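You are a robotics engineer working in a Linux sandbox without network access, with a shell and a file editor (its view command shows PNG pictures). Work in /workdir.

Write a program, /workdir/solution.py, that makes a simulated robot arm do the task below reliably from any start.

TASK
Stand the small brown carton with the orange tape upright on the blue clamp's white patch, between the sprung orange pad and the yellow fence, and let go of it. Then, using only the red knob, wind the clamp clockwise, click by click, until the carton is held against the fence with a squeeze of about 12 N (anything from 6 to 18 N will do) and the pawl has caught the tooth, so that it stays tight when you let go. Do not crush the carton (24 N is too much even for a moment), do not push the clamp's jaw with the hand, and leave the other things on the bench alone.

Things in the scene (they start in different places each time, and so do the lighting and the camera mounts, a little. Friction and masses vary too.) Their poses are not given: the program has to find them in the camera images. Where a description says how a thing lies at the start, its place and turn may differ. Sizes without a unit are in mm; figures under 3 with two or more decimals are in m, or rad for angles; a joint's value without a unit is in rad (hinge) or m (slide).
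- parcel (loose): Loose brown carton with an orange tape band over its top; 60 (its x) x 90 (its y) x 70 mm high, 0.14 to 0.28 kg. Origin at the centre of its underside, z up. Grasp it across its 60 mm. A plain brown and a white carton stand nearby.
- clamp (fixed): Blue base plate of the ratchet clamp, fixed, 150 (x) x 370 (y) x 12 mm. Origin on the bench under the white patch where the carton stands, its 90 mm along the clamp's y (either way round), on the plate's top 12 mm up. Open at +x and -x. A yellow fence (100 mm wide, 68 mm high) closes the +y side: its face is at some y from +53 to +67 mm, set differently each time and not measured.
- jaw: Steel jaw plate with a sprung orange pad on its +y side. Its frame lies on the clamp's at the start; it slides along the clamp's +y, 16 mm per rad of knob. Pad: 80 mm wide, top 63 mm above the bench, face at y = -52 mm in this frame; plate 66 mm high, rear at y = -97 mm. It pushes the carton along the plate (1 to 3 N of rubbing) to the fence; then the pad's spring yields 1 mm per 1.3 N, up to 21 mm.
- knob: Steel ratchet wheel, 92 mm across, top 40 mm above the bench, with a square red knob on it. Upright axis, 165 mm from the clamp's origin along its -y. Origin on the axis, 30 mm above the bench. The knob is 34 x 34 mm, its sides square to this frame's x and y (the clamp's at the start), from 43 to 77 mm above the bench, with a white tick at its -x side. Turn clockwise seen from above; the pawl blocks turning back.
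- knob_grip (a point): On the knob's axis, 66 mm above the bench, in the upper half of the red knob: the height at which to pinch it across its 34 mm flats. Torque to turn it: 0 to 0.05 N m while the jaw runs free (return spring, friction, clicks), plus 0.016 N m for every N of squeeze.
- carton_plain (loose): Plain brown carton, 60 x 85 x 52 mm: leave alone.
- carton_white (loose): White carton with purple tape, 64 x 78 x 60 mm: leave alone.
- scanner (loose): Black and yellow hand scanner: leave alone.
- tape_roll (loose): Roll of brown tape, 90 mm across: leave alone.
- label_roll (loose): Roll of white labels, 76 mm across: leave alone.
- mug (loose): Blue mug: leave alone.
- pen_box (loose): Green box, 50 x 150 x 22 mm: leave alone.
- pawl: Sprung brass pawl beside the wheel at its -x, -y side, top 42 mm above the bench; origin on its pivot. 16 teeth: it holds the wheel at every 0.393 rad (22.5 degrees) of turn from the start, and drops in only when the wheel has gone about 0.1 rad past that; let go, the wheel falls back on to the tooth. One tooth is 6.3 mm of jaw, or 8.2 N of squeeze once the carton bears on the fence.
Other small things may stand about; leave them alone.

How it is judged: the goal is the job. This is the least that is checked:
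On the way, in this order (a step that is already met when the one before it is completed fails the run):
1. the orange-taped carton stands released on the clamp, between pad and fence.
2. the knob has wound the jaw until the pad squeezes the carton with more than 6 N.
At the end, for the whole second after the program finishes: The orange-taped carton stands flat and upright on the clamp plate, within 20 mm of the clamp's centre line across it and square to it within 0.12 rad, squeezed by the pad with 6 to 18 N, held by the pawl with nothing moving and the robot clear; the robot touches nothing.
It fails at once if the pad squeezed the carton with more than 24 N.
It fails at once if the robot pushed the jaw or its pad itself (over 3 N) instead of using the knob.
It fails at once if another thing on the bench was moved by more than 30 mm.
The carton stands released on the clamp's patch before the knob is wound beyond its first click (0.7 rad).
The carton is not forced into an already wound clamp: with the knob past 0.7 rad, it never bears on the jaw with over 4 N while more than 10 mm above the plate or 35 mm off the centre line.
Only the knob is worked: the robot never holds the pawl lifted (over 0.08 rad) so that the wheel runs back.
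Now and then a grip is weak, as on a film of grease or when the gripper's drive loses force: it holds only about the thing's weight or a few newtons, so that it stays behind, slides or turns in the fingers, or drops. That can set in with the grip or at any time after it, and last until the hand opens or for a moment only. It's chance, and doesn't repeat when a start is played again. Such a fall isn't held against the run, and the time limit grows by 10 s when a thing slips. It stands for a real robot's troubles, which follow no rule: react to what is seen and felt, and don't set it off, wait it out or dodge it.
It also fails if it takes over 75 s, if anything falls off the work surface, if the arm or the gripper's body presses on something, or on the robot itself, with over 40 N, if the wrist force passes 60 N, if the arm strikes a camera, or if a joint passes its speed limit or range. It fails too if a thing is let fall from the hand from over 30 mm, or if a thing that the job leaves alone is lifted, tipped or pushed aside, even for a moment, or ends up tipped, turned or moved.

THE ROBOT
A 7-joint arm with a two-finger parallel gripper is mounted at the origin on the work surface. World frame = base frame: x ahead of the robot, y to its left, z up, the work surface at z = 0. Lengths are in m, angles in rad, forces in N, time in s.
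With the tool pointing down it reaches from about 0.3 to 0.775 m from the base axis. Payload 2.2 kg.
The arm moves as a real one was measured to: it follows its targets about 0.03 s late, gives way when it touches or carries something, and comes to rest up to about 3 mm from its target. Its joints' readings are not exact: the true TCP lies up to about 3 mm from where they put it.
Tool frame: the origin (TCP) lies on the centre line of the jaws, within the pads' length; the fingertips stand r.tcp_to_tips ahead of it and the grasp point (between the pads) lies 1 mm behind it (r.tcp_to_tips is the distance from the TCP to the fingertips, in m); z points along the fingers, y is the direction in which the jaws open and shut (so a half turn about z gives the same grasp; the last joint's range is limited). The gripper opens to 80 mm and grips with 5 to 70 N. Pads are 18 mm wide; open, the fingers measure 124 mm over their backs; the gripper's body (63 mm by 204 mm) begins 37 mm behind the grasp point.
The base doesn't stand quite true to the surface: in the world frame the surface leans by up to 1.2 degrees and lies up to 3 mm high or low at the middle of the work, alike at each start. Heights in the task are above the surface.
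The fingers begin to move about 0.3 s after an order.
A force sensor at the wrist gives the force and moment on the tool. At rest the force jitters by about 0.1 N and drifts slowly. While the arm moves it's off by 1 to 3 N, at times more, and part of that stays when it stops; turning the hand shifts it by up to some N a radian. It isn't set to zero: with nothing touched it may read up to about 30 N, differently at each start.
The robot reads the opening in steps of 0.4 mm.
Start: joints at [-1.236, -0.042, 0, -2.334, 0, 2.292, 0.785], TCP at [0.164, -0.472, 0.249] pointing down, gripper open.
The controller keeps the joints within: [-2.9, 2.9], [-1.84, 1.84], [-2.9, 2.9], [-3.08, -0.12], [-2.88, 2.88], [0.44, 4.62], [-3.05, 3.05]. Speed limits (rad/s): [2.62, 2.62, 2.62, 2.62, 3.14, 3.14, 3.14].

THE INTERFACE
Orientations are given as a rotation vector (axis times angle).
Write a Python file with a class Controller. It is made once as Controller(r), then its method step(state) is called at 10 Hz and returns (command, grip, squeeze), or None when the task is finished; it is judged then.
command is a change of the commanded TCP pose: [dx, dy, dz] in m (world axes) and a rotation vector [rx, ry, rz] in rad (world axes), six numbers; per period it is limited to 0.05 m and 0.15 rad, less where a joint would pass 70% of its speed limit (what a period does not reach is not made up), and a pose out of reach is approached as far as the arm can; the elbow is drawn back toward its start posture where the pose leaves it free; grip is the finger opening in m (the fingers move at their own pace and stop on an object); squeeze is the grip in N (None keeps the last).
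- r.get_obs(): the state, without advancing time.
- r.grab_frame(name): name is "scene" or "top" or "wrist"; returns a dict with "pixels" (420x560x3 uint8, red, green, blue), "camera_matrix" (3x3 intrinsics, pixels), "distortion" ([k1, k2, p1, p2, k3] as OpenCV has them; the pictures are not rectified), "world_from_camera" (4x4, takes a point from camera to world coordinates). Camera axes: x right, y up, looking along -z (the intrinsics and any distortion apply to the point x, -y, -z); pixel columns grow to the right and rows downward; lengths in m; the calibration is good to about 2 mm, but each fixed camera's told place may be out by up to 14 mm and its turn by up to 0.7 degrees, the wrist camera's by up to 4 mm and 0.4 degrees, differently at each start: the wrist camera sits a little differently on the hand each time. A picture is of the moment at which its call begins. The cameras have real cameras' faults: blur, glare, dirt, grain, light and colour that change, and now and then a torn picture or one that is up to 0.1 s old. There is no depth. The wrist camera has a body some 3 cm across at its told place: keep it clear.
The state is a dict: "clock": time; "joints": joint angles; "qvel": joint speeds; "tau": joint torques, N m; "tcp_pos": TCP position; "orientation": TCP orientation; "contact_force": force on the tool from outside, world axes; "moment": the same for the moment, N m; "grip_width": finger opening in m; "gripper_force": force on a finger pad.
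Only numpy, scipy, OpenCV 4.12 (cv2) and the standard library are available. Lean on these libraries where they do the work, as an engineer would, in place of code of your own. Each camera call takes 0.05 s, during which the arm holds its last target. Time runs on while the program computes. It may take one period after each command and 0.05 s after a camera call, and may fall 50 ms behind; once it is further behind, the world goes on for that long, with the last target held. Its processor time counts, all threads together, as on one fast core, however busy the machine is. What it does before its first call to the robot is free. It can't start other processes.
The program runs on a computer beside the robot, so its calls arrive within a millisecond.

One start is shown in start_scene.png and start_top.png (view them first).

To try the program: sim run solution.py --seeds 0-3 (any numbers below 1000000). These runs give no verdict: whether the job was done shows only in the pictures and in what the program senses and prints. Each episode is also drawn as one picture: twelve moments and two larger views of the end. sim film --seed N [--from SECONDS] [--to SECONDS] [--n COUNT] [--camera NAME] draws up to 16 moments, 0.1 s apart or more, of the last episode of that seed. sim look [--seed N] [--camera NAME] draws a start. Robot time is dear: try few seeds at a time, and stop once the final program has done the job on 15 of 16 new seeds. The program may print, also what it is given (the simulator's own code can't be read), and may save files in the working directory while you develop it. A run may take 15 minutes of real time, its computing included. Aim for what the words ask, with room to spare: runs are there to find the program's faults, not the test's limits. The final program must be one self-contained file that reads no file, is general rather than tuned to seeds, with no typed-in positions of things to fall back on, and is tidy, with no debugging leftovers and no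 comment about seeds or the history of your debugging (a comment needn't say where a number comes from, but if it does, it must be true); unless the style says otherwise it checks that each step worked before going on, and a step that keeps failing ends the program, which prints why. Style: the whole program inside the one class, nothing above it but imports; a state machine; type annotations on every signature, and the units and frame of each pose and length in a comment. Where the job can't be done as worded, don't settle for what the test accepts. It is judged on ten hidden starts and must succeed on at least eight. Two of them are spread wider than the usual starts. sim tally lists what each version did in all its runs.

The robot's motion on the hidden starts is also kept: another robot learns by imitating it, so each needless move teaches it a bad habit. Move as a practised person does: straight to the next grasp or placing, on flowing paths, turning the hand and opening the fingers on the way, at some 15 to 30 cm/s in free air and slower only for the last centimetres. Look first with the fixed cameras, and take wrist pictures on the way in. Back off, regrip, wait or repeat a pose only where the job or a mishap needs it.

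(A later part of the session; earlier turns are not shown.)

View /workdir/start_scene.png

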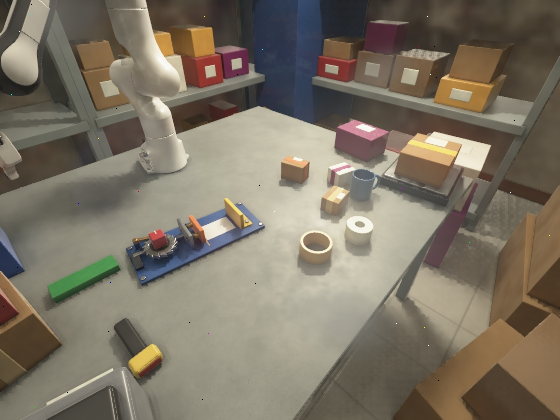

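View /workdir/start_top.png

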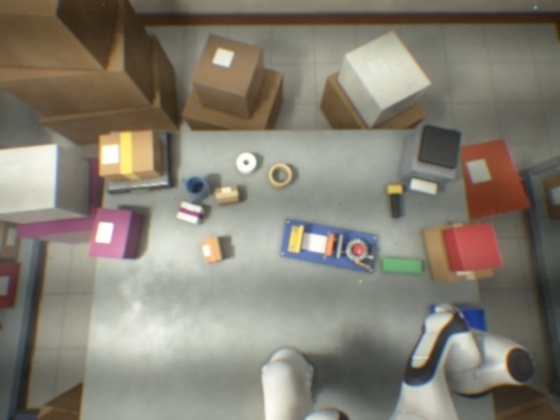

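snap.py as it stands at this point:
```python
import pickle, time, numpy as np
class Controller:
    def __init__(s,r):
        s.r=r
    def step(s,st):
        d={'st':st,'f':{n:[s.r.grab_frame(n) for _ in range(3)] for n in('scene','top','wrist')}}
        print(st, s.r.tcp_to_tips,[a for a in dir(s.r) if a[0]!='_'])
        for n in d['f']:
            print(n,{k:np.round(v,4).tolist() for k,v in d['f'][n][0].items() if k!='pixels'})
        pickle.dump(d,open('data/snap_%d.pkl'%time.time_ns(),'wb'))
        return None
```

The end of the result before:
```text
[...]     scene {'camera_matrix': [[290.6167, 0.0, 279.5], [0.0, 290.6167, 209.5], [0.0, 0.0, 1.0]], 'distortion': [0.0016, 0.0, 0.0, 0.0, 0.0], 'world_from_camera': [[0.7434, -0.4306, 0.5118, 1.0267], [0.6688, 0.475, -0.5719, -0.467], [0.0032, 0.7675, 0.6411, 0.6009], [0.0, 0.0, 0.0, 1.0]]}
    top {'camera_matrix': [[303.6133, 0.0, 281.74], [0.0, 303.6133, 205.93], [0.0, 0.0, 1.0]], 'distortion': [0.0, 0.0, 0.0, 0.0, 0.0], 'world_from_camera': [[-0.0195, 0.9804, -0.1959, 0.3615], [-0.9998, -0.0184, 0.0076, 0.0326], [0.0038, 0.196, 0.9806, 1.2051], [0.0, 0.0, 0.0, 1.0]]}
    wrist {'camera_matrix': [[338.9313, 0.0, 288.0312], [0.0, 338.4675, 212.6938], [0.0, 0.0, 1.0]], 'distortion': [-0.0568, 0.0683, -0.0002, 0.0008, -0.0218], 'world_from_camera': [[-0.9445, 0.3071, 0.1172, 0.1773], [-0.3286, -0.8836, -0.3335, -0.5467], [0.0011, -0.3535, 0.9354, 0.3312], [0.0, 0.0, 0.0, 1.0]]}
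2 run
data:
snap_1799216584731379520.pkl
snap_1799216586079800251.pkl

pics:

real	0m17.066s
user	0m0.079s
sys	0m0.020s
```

```bash
cd /workdir; sim run snap.py --seeds 2-15 | grep seed; ls pics; cat > mont.py <<'E'
import pickle,glob,cv2,numpy as np
fs=sorted(glob.glob('data/snap_*'))
D=[pickle.load(open(f,'rb')) for f in fs]
for n,sl in(('top',np.s_[90:350,70:490]),('scene',np.s_[90:350,40:460])):
    ims=[d['f'][n][0]['pixels'][sl][...,::-1] for d in D]
    cv2.imwrite(f'm_{n}.png',np.vstack([np.hstack(ims[i:i+4]) for i in range(0,16,4)]))
cv2.imwrite('z.png',np.hstack([D[i]['f']['wrist'][0]['pixels'][...,::-1] for i in (0,1)]))
from scipy.spatial.transform import Rotation as R
for d in D[:3]:
    T=np.eye(4);T[:3,:3]=R.from_rotvec(d['st']['orientation']).as_matrix();T[:3,3]=d['st']['tcp_pos']
    print(np.round(np.linalg.inv(T)@d['f']['wrist'][0]['world_from_camera'],4)); print(T.round(3))
E
python3 mont.py
```

View /workdir/m_top.png

View /workdir/m_scene.png

View /workdir/z.png

```text
seed 2: ran (1.75 s)
seed 3: ran (1.75 s)
seed 4: ran (1.75 s)
seed 5: ran (1.75 s)
seed 6: ran (1.75 s)
seed 7: ran (1.75 s)
seed 8: ran (1.75 s)
seed 9: ran (1.75 s)
seed 10: ran (1.75 s)
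seed 11: ran (1.75 s)
seed 12: ran (1.75 s)
seed 13: ran (1.75 s)
seed 14: ran (1.75 s)
seed 15: ran (1.75 s)
[[ 1.000e-04  9.361e-01  3.517e-01  7.520e-02]
 [ 1.000e+00  3.000e-04 -1.100e-03  1.220e-02]
 [-1.100e-03  3.517e-01 -9.361e-01 -8.280e-02]
 [ 0.000e+00  0.000e+00  0.000e+00  1.000e+00]]
[[ 0.329 -0.944 -0.001  0.164]
 [-0.944 -0.329  0.002 -0.472]
 [-0.002 -0.    -1.     0.249]
 [ 0.     0.     0.     1.   ]]
[[ 1.000e-04  9.361e-01  3.517e-01  7.520e-02]
 [ 1.000e+00  3.000e-04 -1.100e-03  1.220e-02]
 [-1.100e-03  3.517e-01 -9.361e-01 -8.280e-02]
 [ 0.000e+00  0.000e+00  0.000e+00  1.000e+00]]
[[ 0.329 -0.944 -0.001  0.164]
 [-0.944 -0.329  0.002 -0.472]
 [-0.002 -0.    -1.     0.249]
 [ 0.     0.     0.     1.   ]]
[[ 1.000e-04  9.361e-01  3.517e-01  7.520e-02]
 [ 1.000e+00  3.000e-04 -1.100e-03  1.220e-02]
 [-1.100e-03  3.517e-01 -9.361e-01 -8.280e-02]
 [ 0.000e+00  0.000e+00  0.000e+00  1.000e+00]]
[[ 0.329 -0.944 -0.001  0.164]
 [-0.944 -0.329  0.002 -0.472]
 [-0.002 -0.    -1.     0.249]
 [ 0.     0.     0.     1.   ]]
```

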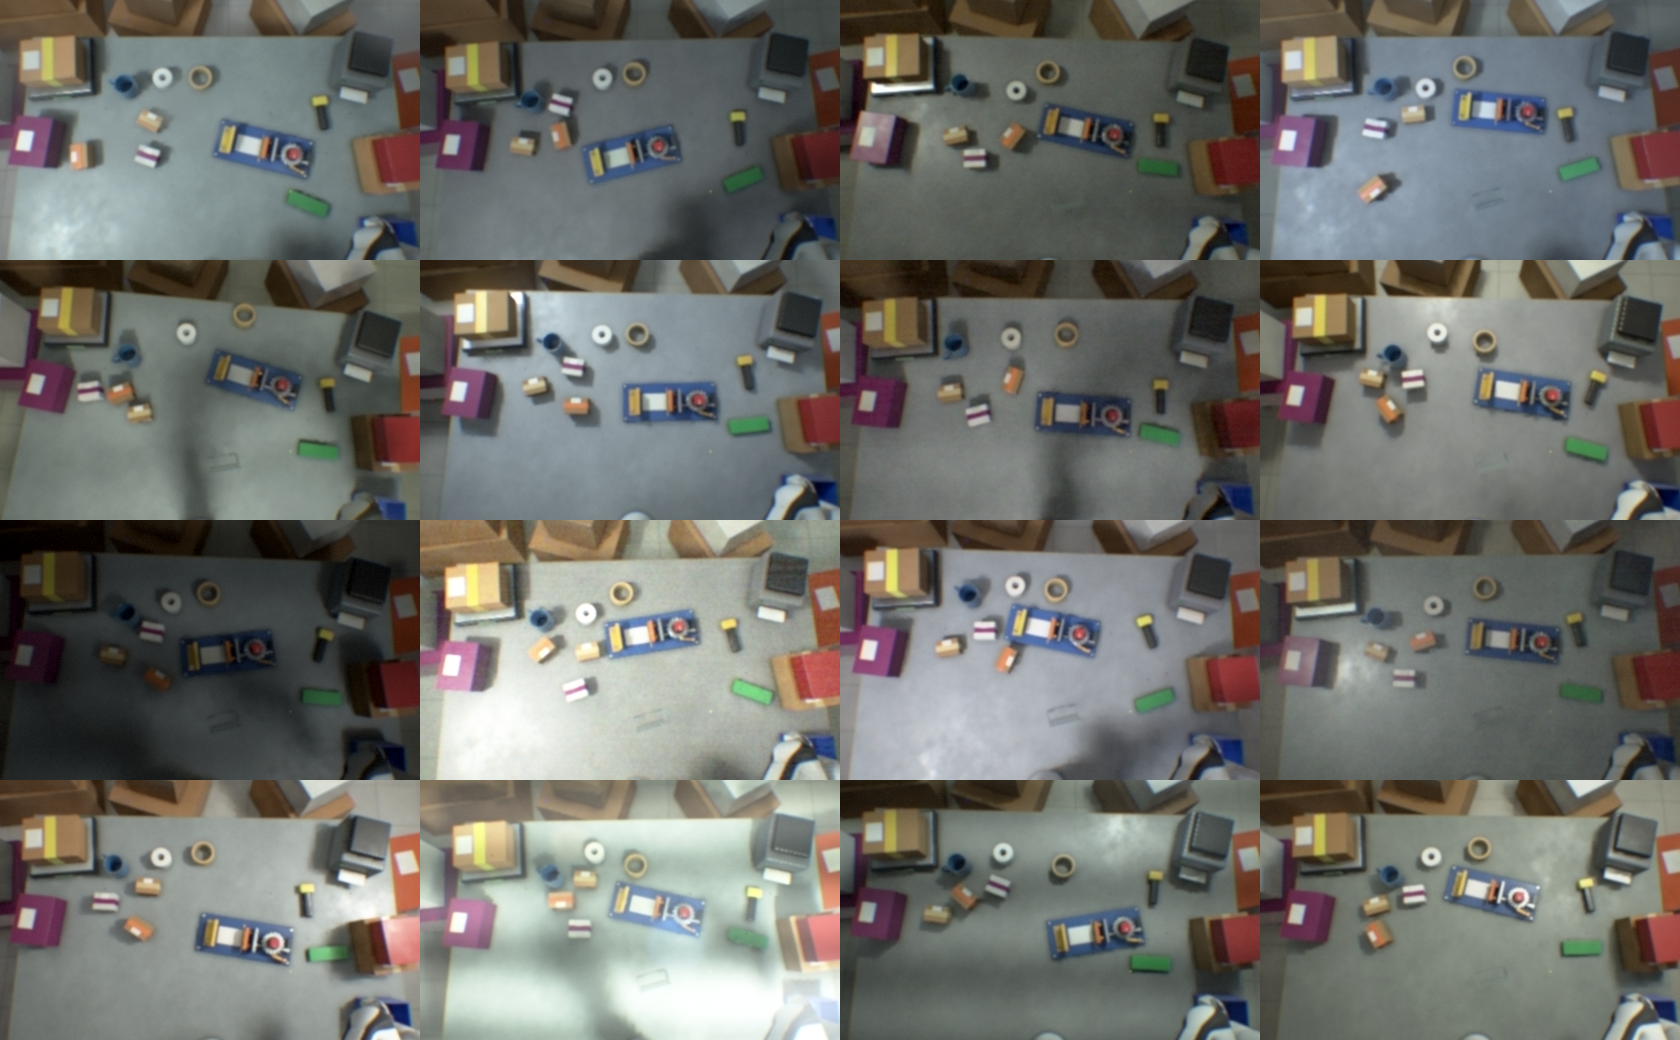

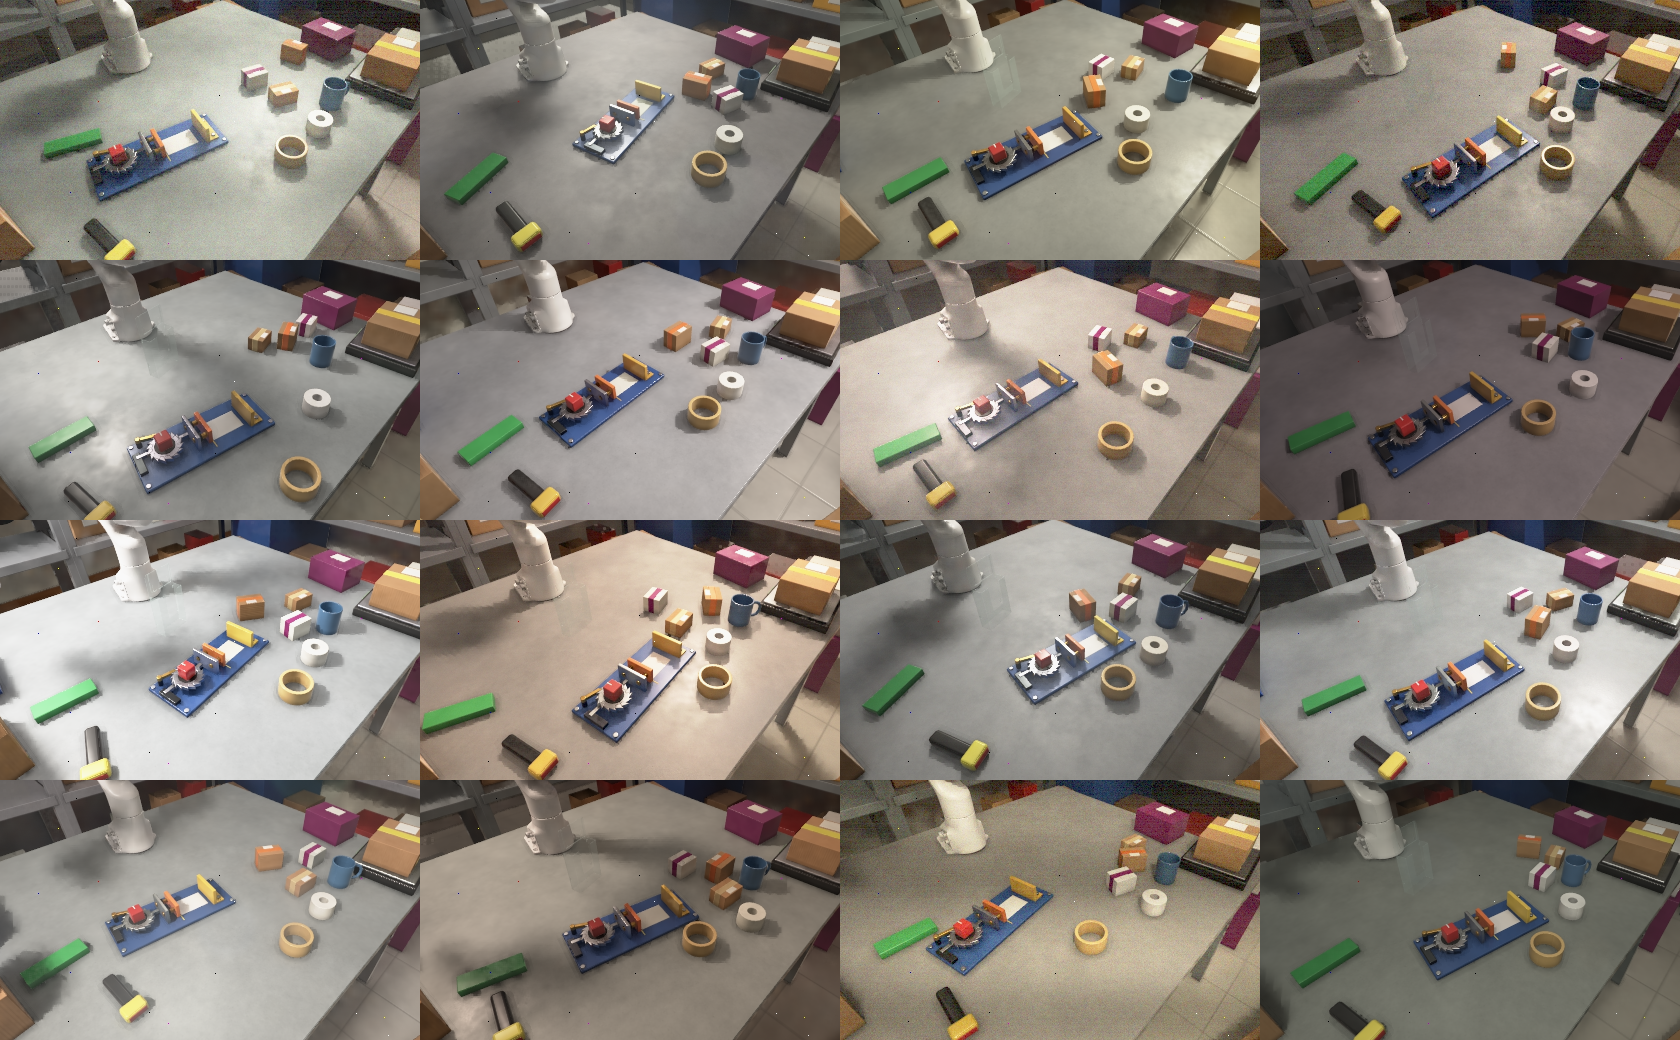

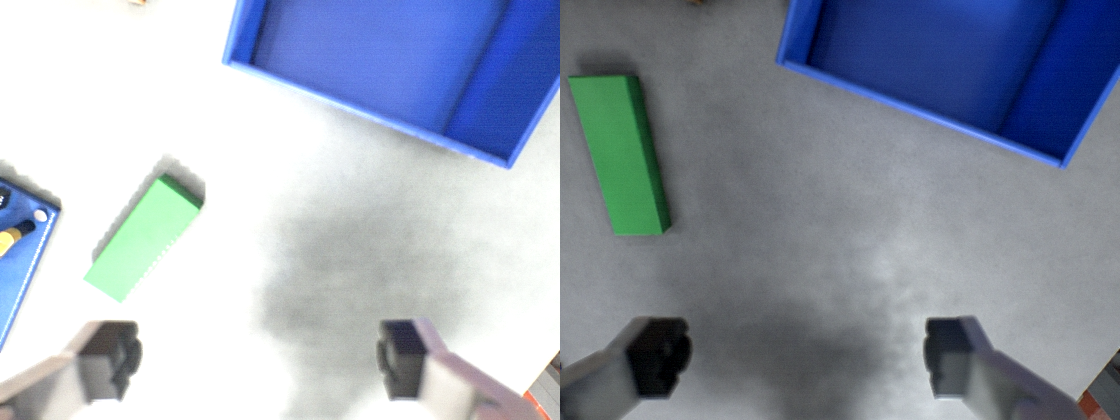

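```bash
cd /workdir; cat > z1.py <<'E'
import pickle,glob,cv2,numpy as np
fs=sorted(glob.glob('data/snap_*'))
D=[pickle.load(open(f,'rb')) for f in fs]
rows=[]
for n,sl in(('top',np.s_[240:340,250:350]),('scene',np.s_[125:225,150:250])):
    r=[]
    for i in (2,8,10,13):
        im=np.mean([f['pixels'][sl][...,::-1] for f in D[i]['f'][n]],0)
        im=np.clip((im-np.median(im))*4+128,0,255).astype(np.uint8)
        r.append(cv2.resize(im,None,fx=4,fy=4,interpolation=cv2.INTER_CUBIC))
    rows.append(np.hstack(r))
cv2.imwrite('z.png',np.vstack(rows))
E
python3 z1.py; sim look --seed 10 --camera scene; ls pics
```

View /workdir/z.png

```text
picture: /workdir/pics/look_1.png
look_1.png
```

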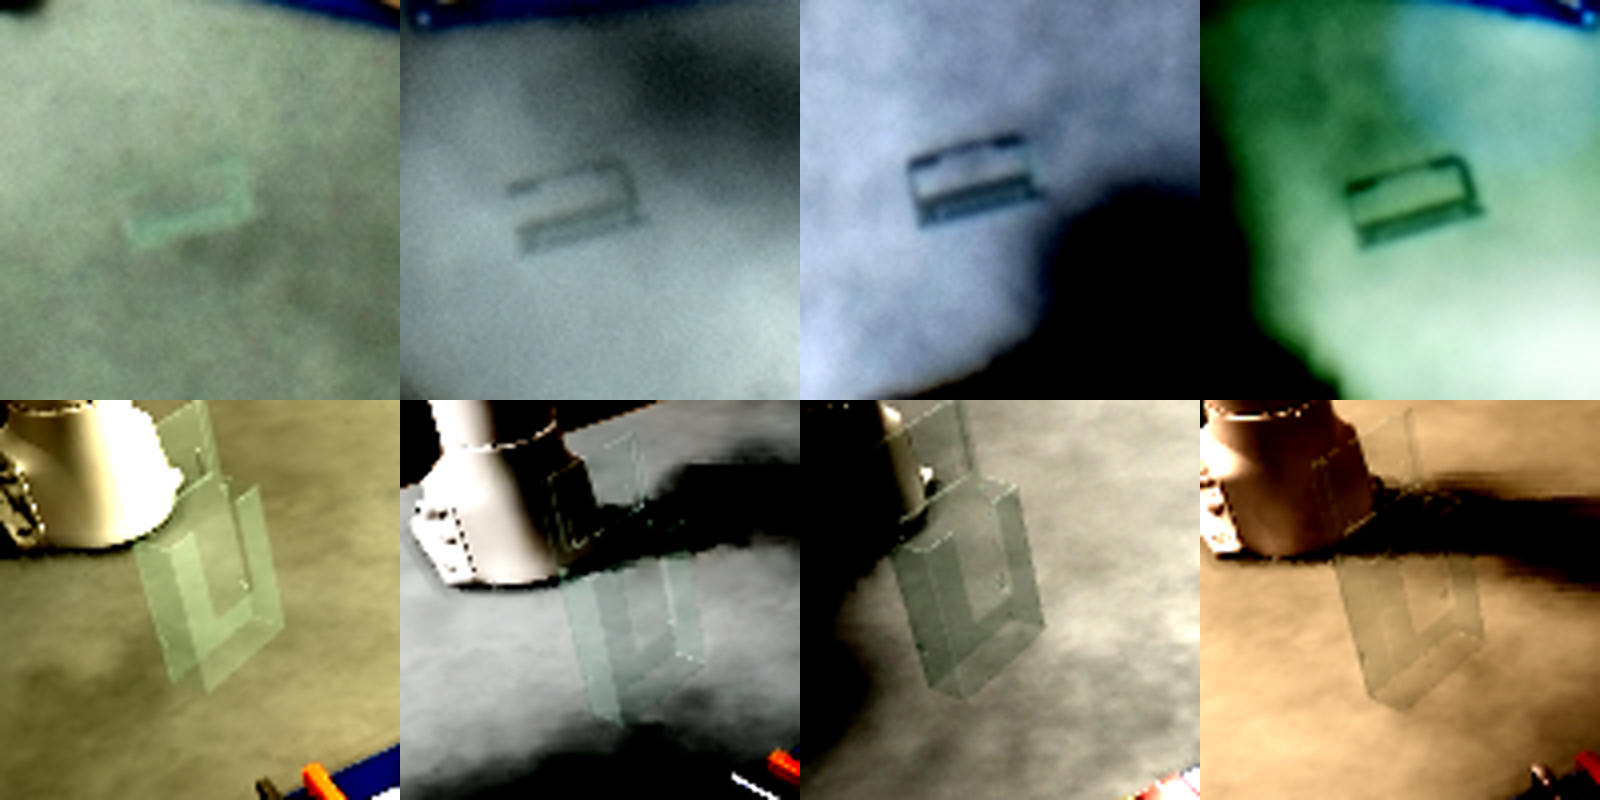

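```bash
cd /workdir; cat > lib.py <<'E'
import pickle,glob,cv2,numpy as np
fs=sorted(glob.glob('data/snap_*'))
D=[pickle.load(open(f,'rb')) for f in fs]
def proj(f,P):
    T=f['world_from_camera'];Pc=(np.asarray(P,float).reshape(-1,3)-T[:3,3])@T[:3,:3]*[1,-1,-1]
    return cv2.projectPoints(Pc,np.zeros(3),np.zeros(3),np.array(f['camera_matrix']),np.array(f['distortion']))[0].reshape(np.shape(P)[:-1]+(2,))
def ray(f,uv):
    n=cv2.undistortPoints(np.array(uv,float).reshape(-1,1,2),np.array(f['camera_matrix']),np.array(f['distortion'])).reshape(-1,2)
    T=f['world_from_camera'];return T[:3,3],(np.c_[n[:,0],-n[:,1],-np.ones(len(n))])@T[:3,:3].T
def bp(f,uv,z):
    o,d=ray(f,uv);return o+d*((z-o[2])/d[:,2:])
def ortho(f,x0,x1,y0,y1,z,res):
    X,Y=np.meshgrid(np.arange(x1,x0,-res),np.arange(y1,y0,-res),indexing='ij')
    uv=proj(f,np.dstack([X,Y,X*0+z])).astype(np.float32)
    return cv2.remap(f['pixels'],uv[...,0],uv[...,1],cv2.INTER_CUBIC)
E
python3 -c "
from lib import *
f=D[8]['f']['scene'][0]
print(bp(f,[[150+222/4,125+322/4],[150+305/4,125+262/4]],0))
print(bp(D[8]['f']['top'][0],[[250+120/4,240+250/4],[250+240/4,240+220/4],[250+110/4,240+190/4],[250+220/4,240+160/4]],0.1))
for z in (.15,.2,.22,.25):print(z,bp(f,[[150+235/4,125+32/4]],z))
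for i in range(16):print(i,D[i]['f']['scene'][0]['world_from_camera'][:3,3].round(2),D[i]['f']['top'][0]['world_from_camera'][:3,3].round(2))
ims=[ortho(D[i]['f']['top'][0],.15,.85,-.5,.65,.04,.002)[...,::-1] for i in range(16)]
cv2.imwrite('z.png',np.vstack([np.hstack(ims[i:i+3]) for i in range(0,15,3)]))
"
```

View /workdir/z.png

```text
[[ 0.34409212 -0.10391177  0.        ]
 [ 0.32517254 -0.00515587  0.        ]]
[[ 0.248278   -0.01101198  0.1       ]
 [ 0.27529217 -0.1167576   0.1       ]
 [ 0.29918954 -0.00109114  0.1       ]
 [ 0.32669537 -0.09863817  0.1       ]]
0.15 [[0.17760103 0.0516707  0.15      ]]
0.2 [[ 0.27503732 -0.00315649  0.2       ]]
0.22 [[ 0.31401184 -0.02508736  0.22      ]]
0.25 [[ 0.37247361 -0.05798367  0.25      ]]
0 [ 1.02 -0.45  0.65] [0.39 0.02 1.19]
1 [ 1.03 -0.47  0.6 ] [0.36 0.03 1.21]
2 [ 1.04 -0.44  0.62] [0.38 0.05 1.22]
3 [ 1.03 -0.45  0.63] [0.38 0.04 1.19]
4 [ 1.04 -0.43  0.63] [0.36 0.02 1.21]
5 [ 1.04 -0.45  0.63] [0.39 0.03 1.22]
6 [ 1.02 -0.45  0.64] [0.4  0.02 1.2 ]
7 [ 1.01 -0.46  0.6 ] [0.36 0.02 1.19]
8 [ 1.06 -0.44  0.6 ] [0.4  0.03 1.21]
9 [ 1.02 -0.44  0.62] [0.38 0.03 1.21]
10 [ 1.02 -0.44  0.63] [0.4  0.02 1.22]
11 [ 1.04 -0.44  0.63] [0.4  0.03 1.22]
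12 [ 1.03 -0.44  0.63] [0.38 0.04 1.2 ]
13 [ 1.01 -0.43  0.63] [0.37 0.02 1.22]
14 [ 1.04 -0.45  0.62] [0.4  0.04 1.21]
15 [ 1.02 -0.47  0.61] [0.38 0.03 1.22]
```

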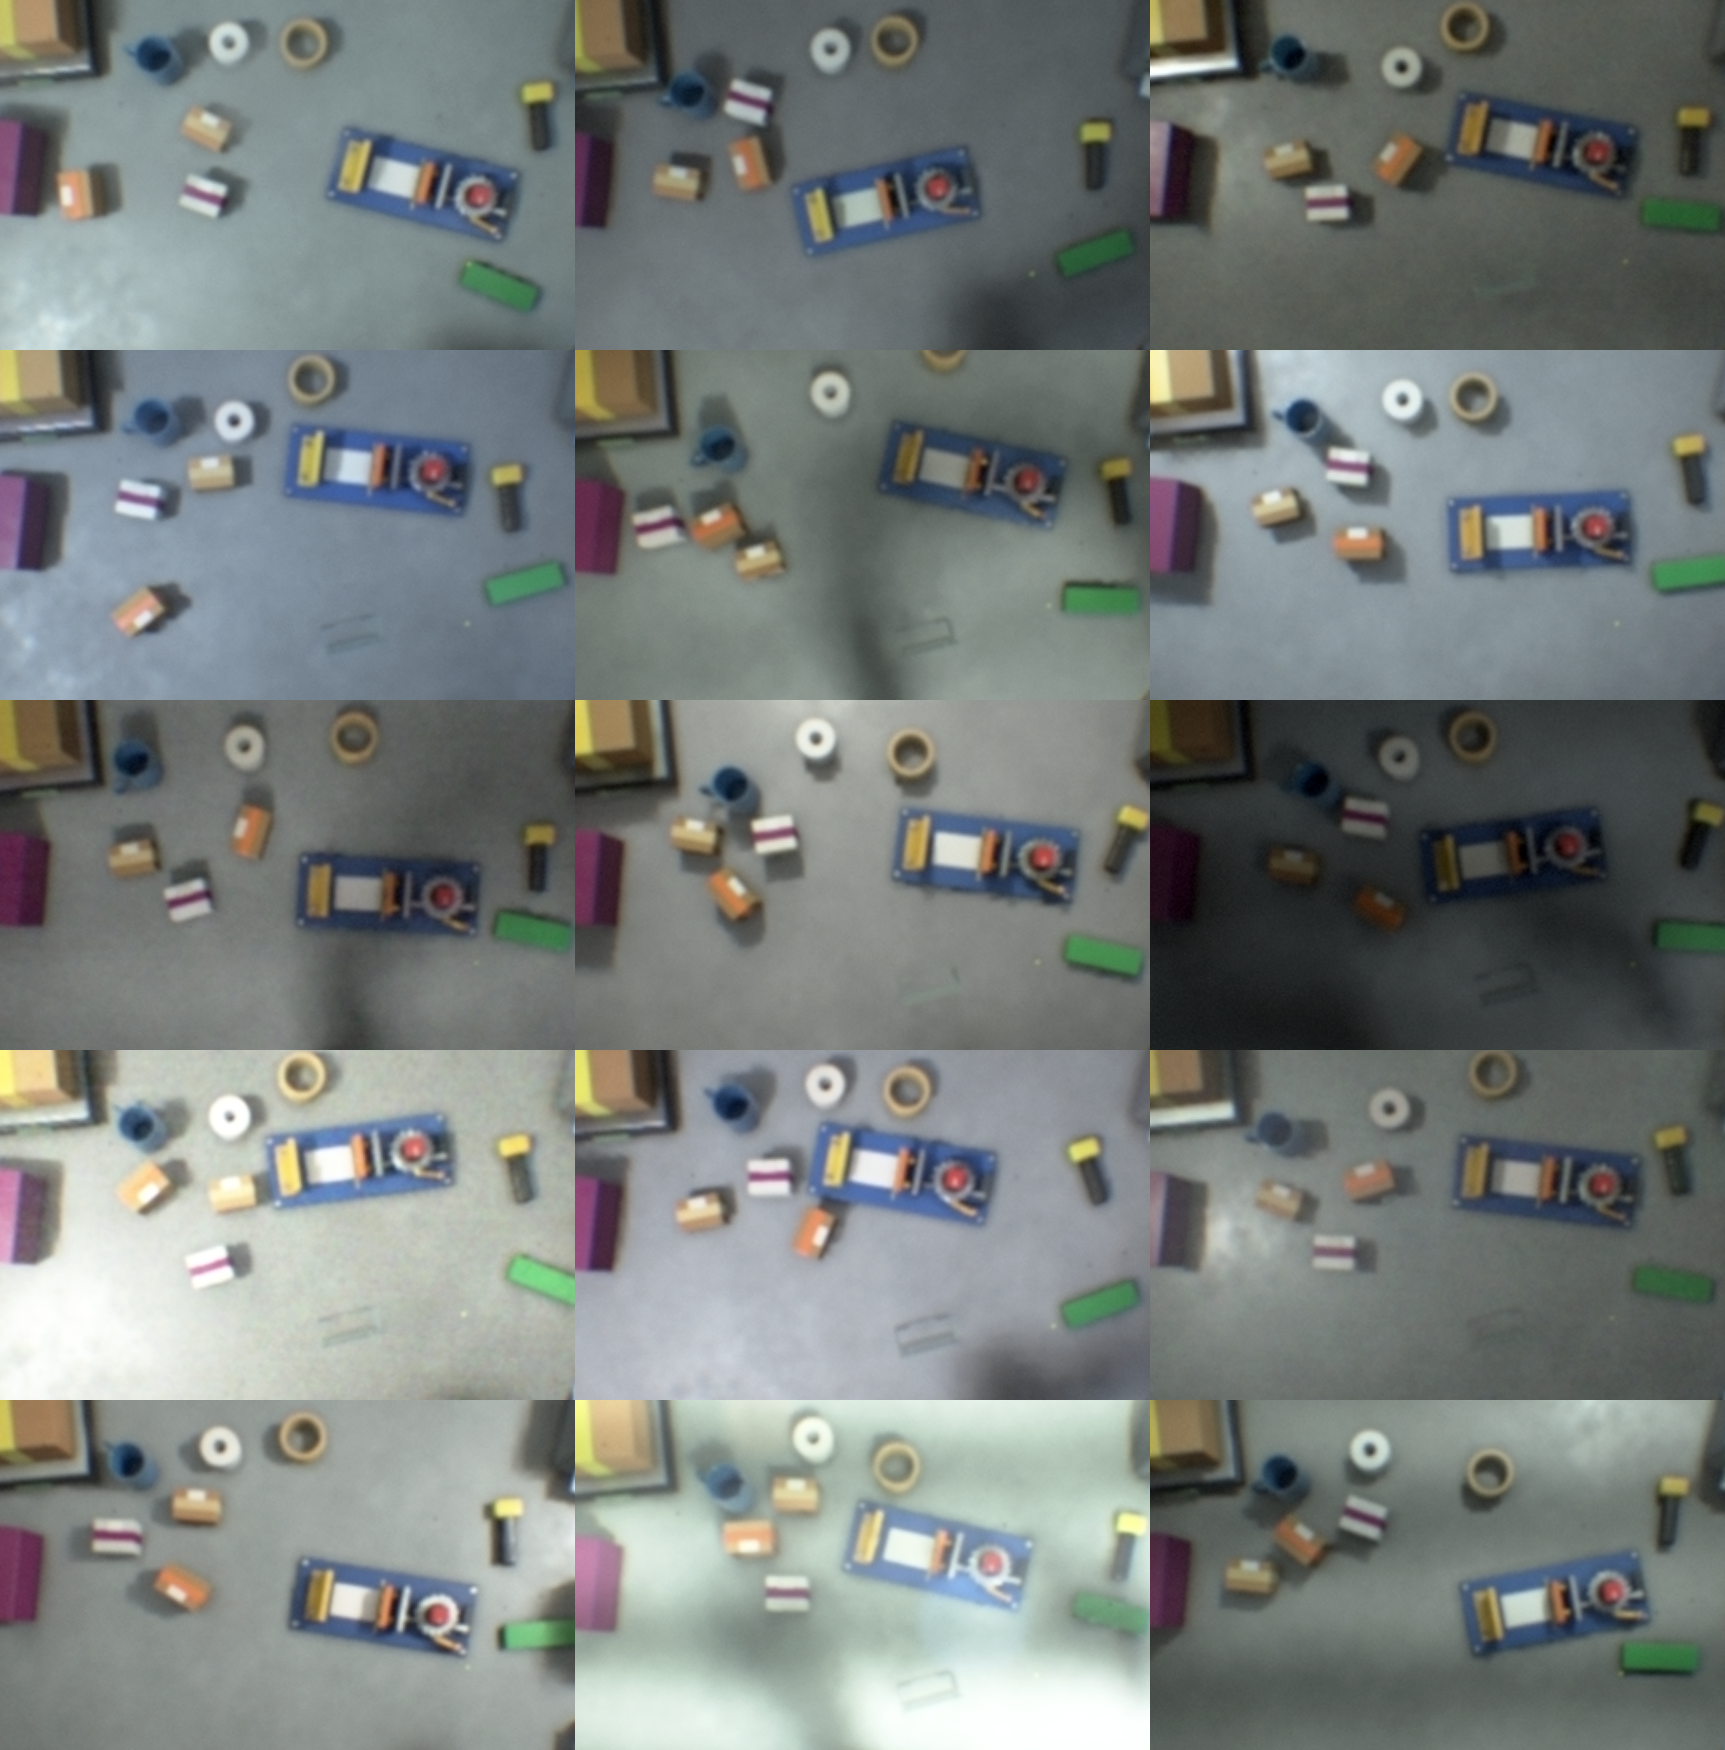

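```bash
cd /workdir; cat > z1.py <<'E'
from lib import *
import time
def chroma(im):
    L=np.log(im.astype(np.float32)+12)
    return np.dstack([L[...,0]-L[...,1],L[...,1]-L[...,2],L.mean(2)])
ims=[]
for i in range(16):
    o=np.mean([ortho(f,.15,.85,-.5,.65,.06,.004) for f in D[i]['f']['top'][:2]],0)
    c=chroma(o); c-=np.median(c.reshape(-1,3),0)
    ims.append(np.hstack([np.clip(128+c[...,0]*200,0,255),np.clip(128+c[...,1]*200,0,255)]).astype(np.uint8))
cv2.imwrite('z.png',np.vstack([np.hstack(ims[i:i+3]) for i in range(0,15,3)]))
# mug height
f=D[8]['f']['scene'][0]
cv2.imwrite('z2.png',cv2.resize(f['pixels'][130:290,170:420,::-1],None,fx=6,fy=6,interpolation=cv2.INTER_CUBIC))
E
python3 z1.py
```

View /workdir/z.png

View /workdir/z2.png

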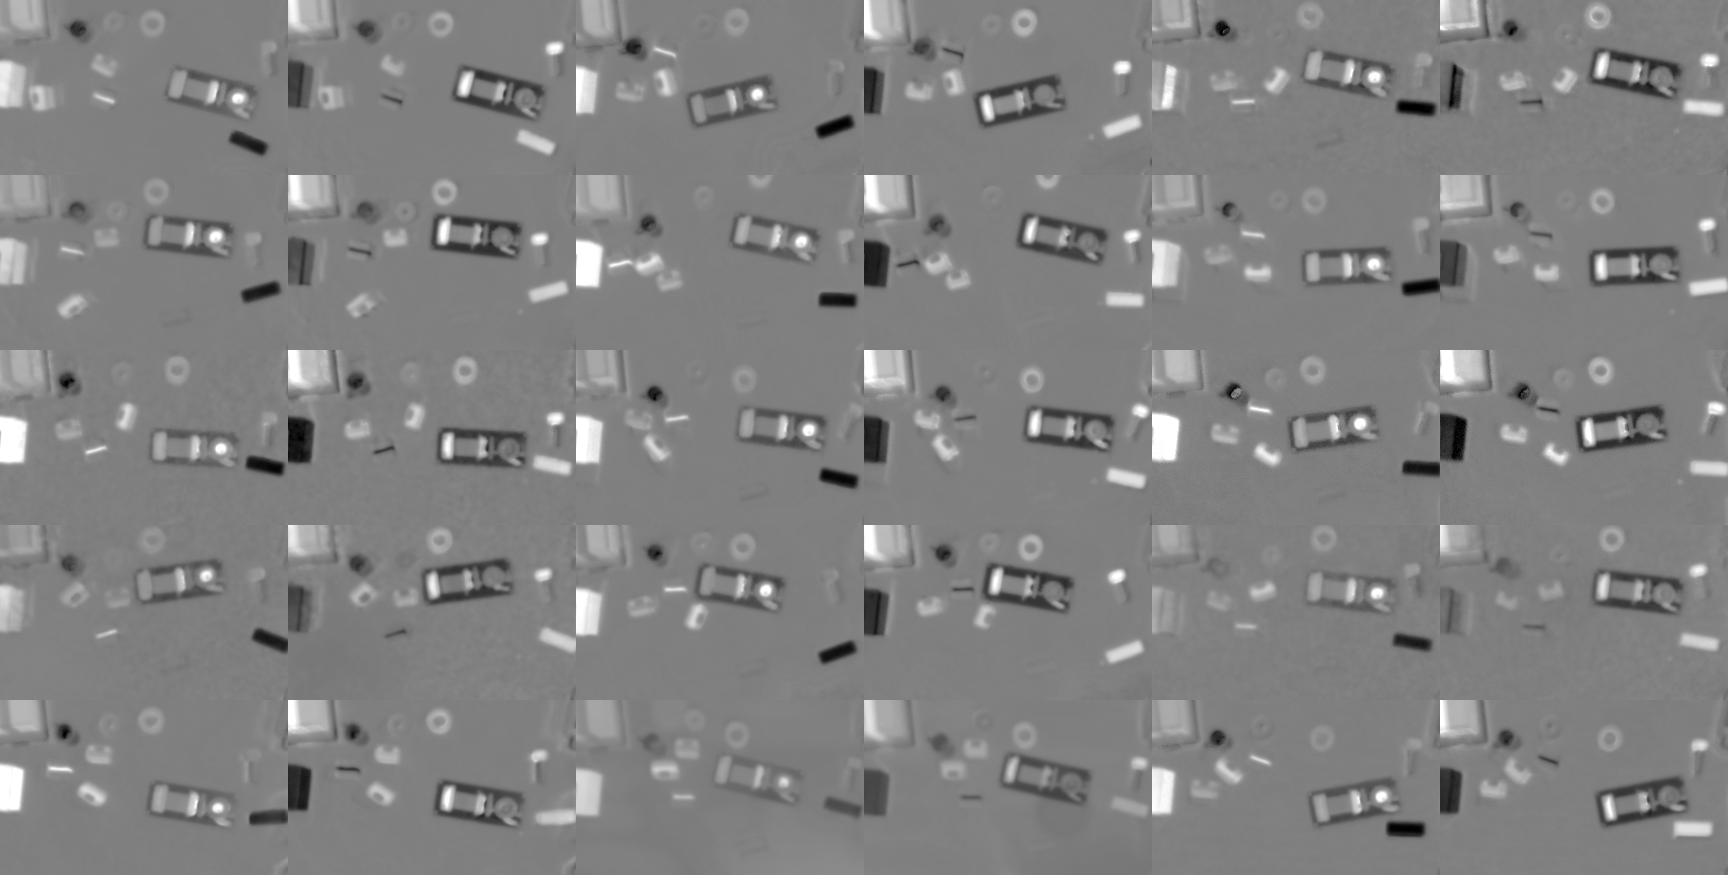

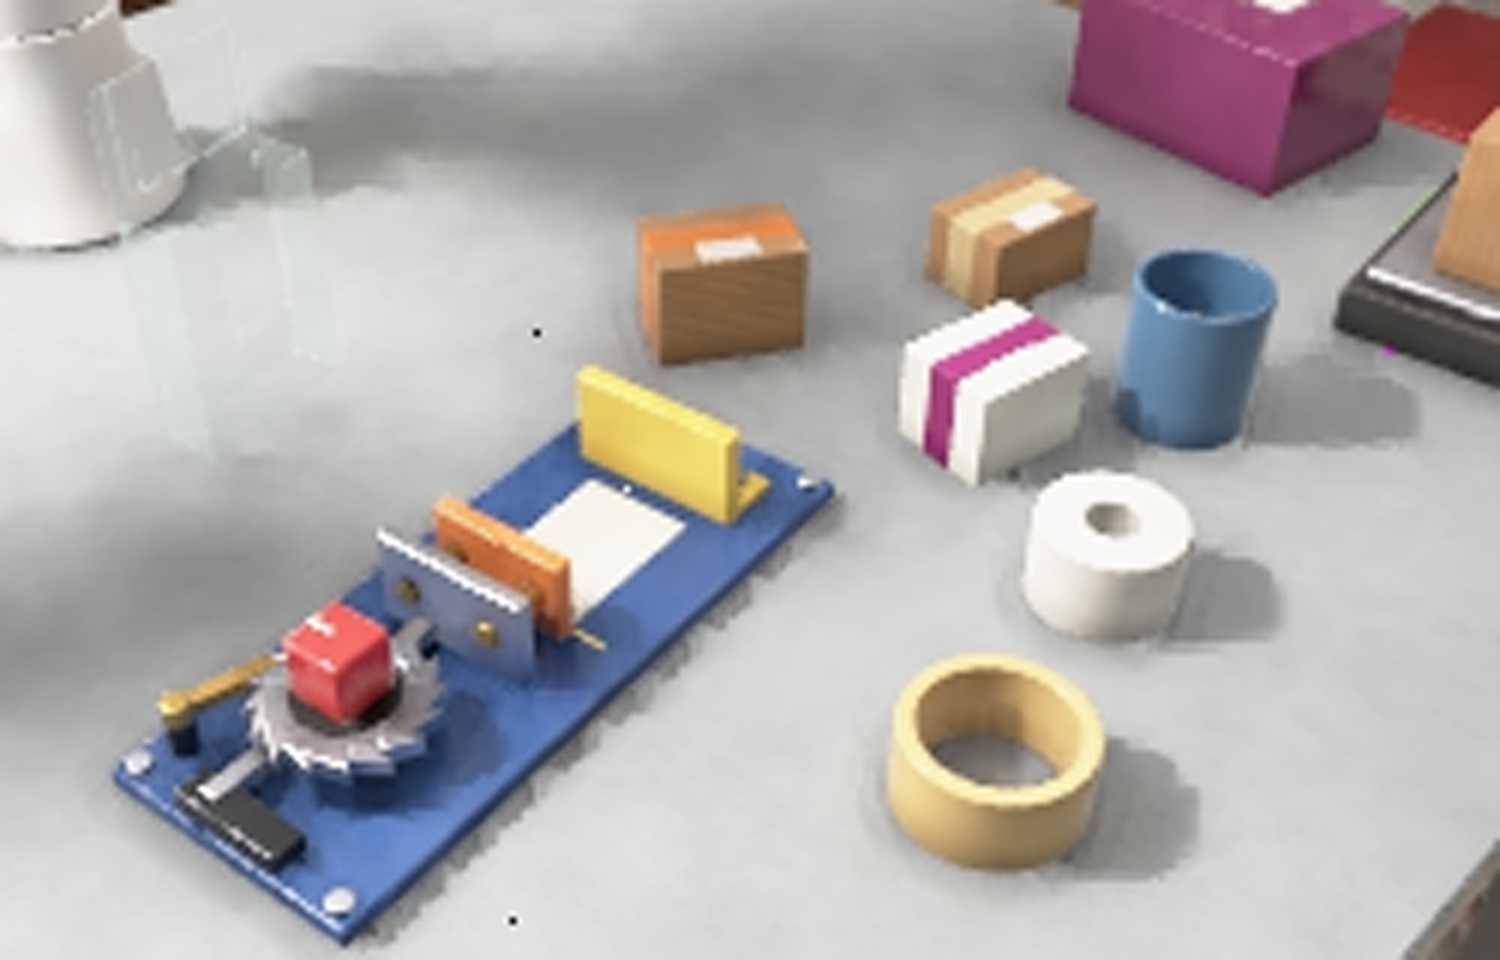

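```bash
cd /workdir; cat > coarse.py <<'E'
from lib import *
import time
def chroma(im):
    L=np.log(im.astype(np.float32)+12)
    return np.dstack([L[...,0]-L[...,1],L[...,1]-L[...,2]])
RES=.005;X0,Y0=.12,-.62
def plan(f,z):
    X,Y=np.meshgrid(X0+RES*np.arange(150),Y0+RES*np.arange(256),indexing='ij')
    uv=proj(f,np.dstack([X,Y,X*0+z])).astype(np.float32)
    c=chroma(cv2.remap(f['pixels'],uv[...,0],uv[...,1],cv2.INTER_LINEAR))
    return c-np.median(c.reshape(-1,2),0)
def templ(rects,yaw,half):
    n=int(half/RES);g=RES*np.arange(-n,n+1);X,Y=np.meshgrid(g,g,indexing='ij')
    x=np.cos(yaw)*X+np.sin(yaw)*Y;y=-np.sin(yaw)*X+np.cos(yaw)*Y
    t=np.zeros(X.shape+(2,),np.float32)
    for hx,y0,y1,c in rects:
        a=(np.clip((hx-abs(x))/RES+.5,0,1)*np.clip(((y1-y0)/2-abs(y-(y0+y1)/2))/RES+.5,0,1))[...,None]
        t+=(a*(np.array(c)-t)).astype(np.float32)
    return t
def find(f):
    c=plan(f,.03)
    rects=[(.075,-.185,.185,(-.3,-.4)),(.035,.025,.12,(0,0)),(.05,.13,.165,(.2,.7)),(.04,.003,.02,(.6,.5)),(.046,-.14,-.05,(0,0)),(.017,-.112,-.078,(.9,0))]
    cp=np.pad(c,((20,20),(20,20),(0,0)));best=[]
    for yaw in np.arange(-np.pi,np.pi,np.pi/24):
        m=cv2.matchTemplate(cp,templ(rects,yaw,.21),cv2.TM_CCORR_NORMED)
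        _,v,_,(j,i)=cv2.minMaxLoc(m);best.append((v,X0+RES*(i+22),Y0+RES*(j+22),yaw))
    v,x,y,yaw=max(best);clamp=np.array([x-np.sin(yaw)*.07,y+np.cos(yaw)*.07,yaw])
    c=plan(f,.065)
    o=np.clip(np.minimum(c[...,0],2*c[...,1]),0,None)
    X,Y=np.meshgrid(X0+RES*np.arange(150),Y0+RES*np.arange(256),indexing='ij')
    cx=np.cos(yaw)*(X-x)+np.sin(yaw)*(Y-y);cy=-np.sin(yaw)*(X-x)+np.cos(yaw)*(Y-y)
    o[(abs(cx)<.07)&(abs(cy)<.18)]=0
    S=[]
    yaws=np.arange(0,np.pi,np.pi/24)
    for a in yaws:
        t=templ([(.047,-.062,.062,(-1,0)),(.032,-.047,.047,(1,0))],a,.08)[...,0]
        S.append(cv2.filter2D(o,-1,t/t[t>0].sum()))
    S=np.array(S);M=S.max(0);out=[]
    for k in range(3):
        i,j=np.unravel_index(M.argmax(),M.shape);out.append((M[i,j],X0+RES*i,Y0+RES*j,yaws[S[:,i,j].argmax()]));M[max(i-12,0):i+12,max(j-12,0):j+12]=0
    return v,clamp,np.array(out)
if __name__=='__main__':
  for i,d in enumerate(D):
    t=time.process_time();v,cl,o=find(d['f']['top'][0]);print(i,round(v,2),cl.round(3),o.round(2).tolist(),round(time.process_time()-t,2))
  f=D[8]['f']['scene'][0]
  for z in(.08,.09,.1):print(z,bp(f,[[170+1207/6-.4,130+283/6-.4]],z))
  print(bp(f,[[170+1181/6-.4,130+410/6-.4]],0))
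E
python3 coarse.py
```

```text
0 0.6 [ 0.498 -0.142 -0.262] [[0.17, 0.46, 0.5, 1.83], [0.15, 0.48, -0.56, 0.13], [0.13, 0.36, -0.62, 1.7]] 0.53
1 0.78 [0.437 0.083 0.262] [[0.2, 0.52, 0.29, 1.7], [0.15, 0.46, -0.57, 1.7], [0.14, 0.39, -0.58, 1.7]] 0.48
2 0.66 [ 0.578 -0.077 -0.262] [[0.23, 0.52, 0.15, 0.92], [0.19, 0.48, -0.62, 1.44], [0.16, 0.42, -0.62, 1.44]] 0.48
3 0.74 [ 0.624 -0.051 -0.131] [[0.18, 0.32, 0.36, 0.52], [0.13, 0.39, -0.62, 1.44], [0.13, 0.48, -0.62, 0.13]] 0.48
4 0.73 [ 0.618 -0.092 -0.262] [[0.24, 0.5, 0.36, 0.52], [0.17, 0.46, -0.56, 0.13], [0.12, 0.4, -0.56, 0.13]] 0.53
5 0.73 [ 0.49  -0.075 -0.   ] [[0.22, 0.46, 0.23, 3.01], [0.16, 0.48, -0.62, 1.44], [0.09, 0.53, 0.39, 0.13]] 0.53
6 0.69 [ 0.465 -0.07  -0.   ] [[0.23, 0.58, 0.15, 1.31], [0.22, 0.47, -0.62, 1.44], [0.11, 0.53, 0.38, 0.13]] 0.55
7 0.64 [ 0.549 -0.116 -0.131] [[0.2, 0.47, -0.62, 1.44], [0.19, 0.46, 0.34, 2.23], [0.13, 0.4, -0.62, 1.31]] 0.53
8 0.72 [ 0.531 -0.021  0.131] [[0.3, 0.43, 0.19, 2.62], [0.15, 0.52, 0.36, 3.01], [0.15, 0.48, -0.61, 1.44]] 0.5
9 0.73 [ 0.626 -0.011  0.131] [[0.15, 0.5, -0.62, 0.13], [0.13, 0.4, -0.62, 1.44], [0.13, 0.49, -0.56, 0.13]] 0.51
10 0.69 [ 0.614  0.049 -0.131] [[0.22, 0.48, 0.17, 1.18], [0.15, 0.46, -0.57, 1.7], [0.14, 0.36, -0.62, 1.44]] 0.48
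11 0.64 [ 0.599 -0.086 -0.131] [[0.18, 0.58, 0.21, 0.26], [0.15, 0.48, -0.57, 1.7], [0.12, 0.36, -0.62, 1.44]] 0.52
12 0.68 [ 0.444 -0.066 -0.131] [[0.22, 0.48, 0.29, 2.62], [0.17, 0.4, -0.62, 2.62], [0.16, 0.48, -0.56, 0.13]] 0.52
13 0.71 [ 0.558 -0.017 -0.262] [[0.15, 0.57, 0.3, 3.01], [0.1, 0.65, 0.21, 3.01], [0.08, 0.47, -0.56, 0.13]] 0.5
14 0.6 [ 0.436 -0.106  0.131] [[0.19, 0.56, 0.34, 2.49], [0.12, 0.5, -0.62, 0.13], [0.12, 0.48, -0.56, 0.13]] 0.51
15 0.68 [ 0.623  0.003 -0.262] [[0.2, 0.43, 0.39, 1.96], [0.16, 0.49, -0.61, 0.13], [0.12, 0.36, -0.62, 1.44]] 0.51
0.08 [[0.69714033 0.30540666 0.08      ]]
0.09 [[0.70406072 0.29105063 0.09      ]]
0.1 [[0.7109811 0.2766946 0.1      ]]
[[0.70100252 0.29914396 0.        ]]
```

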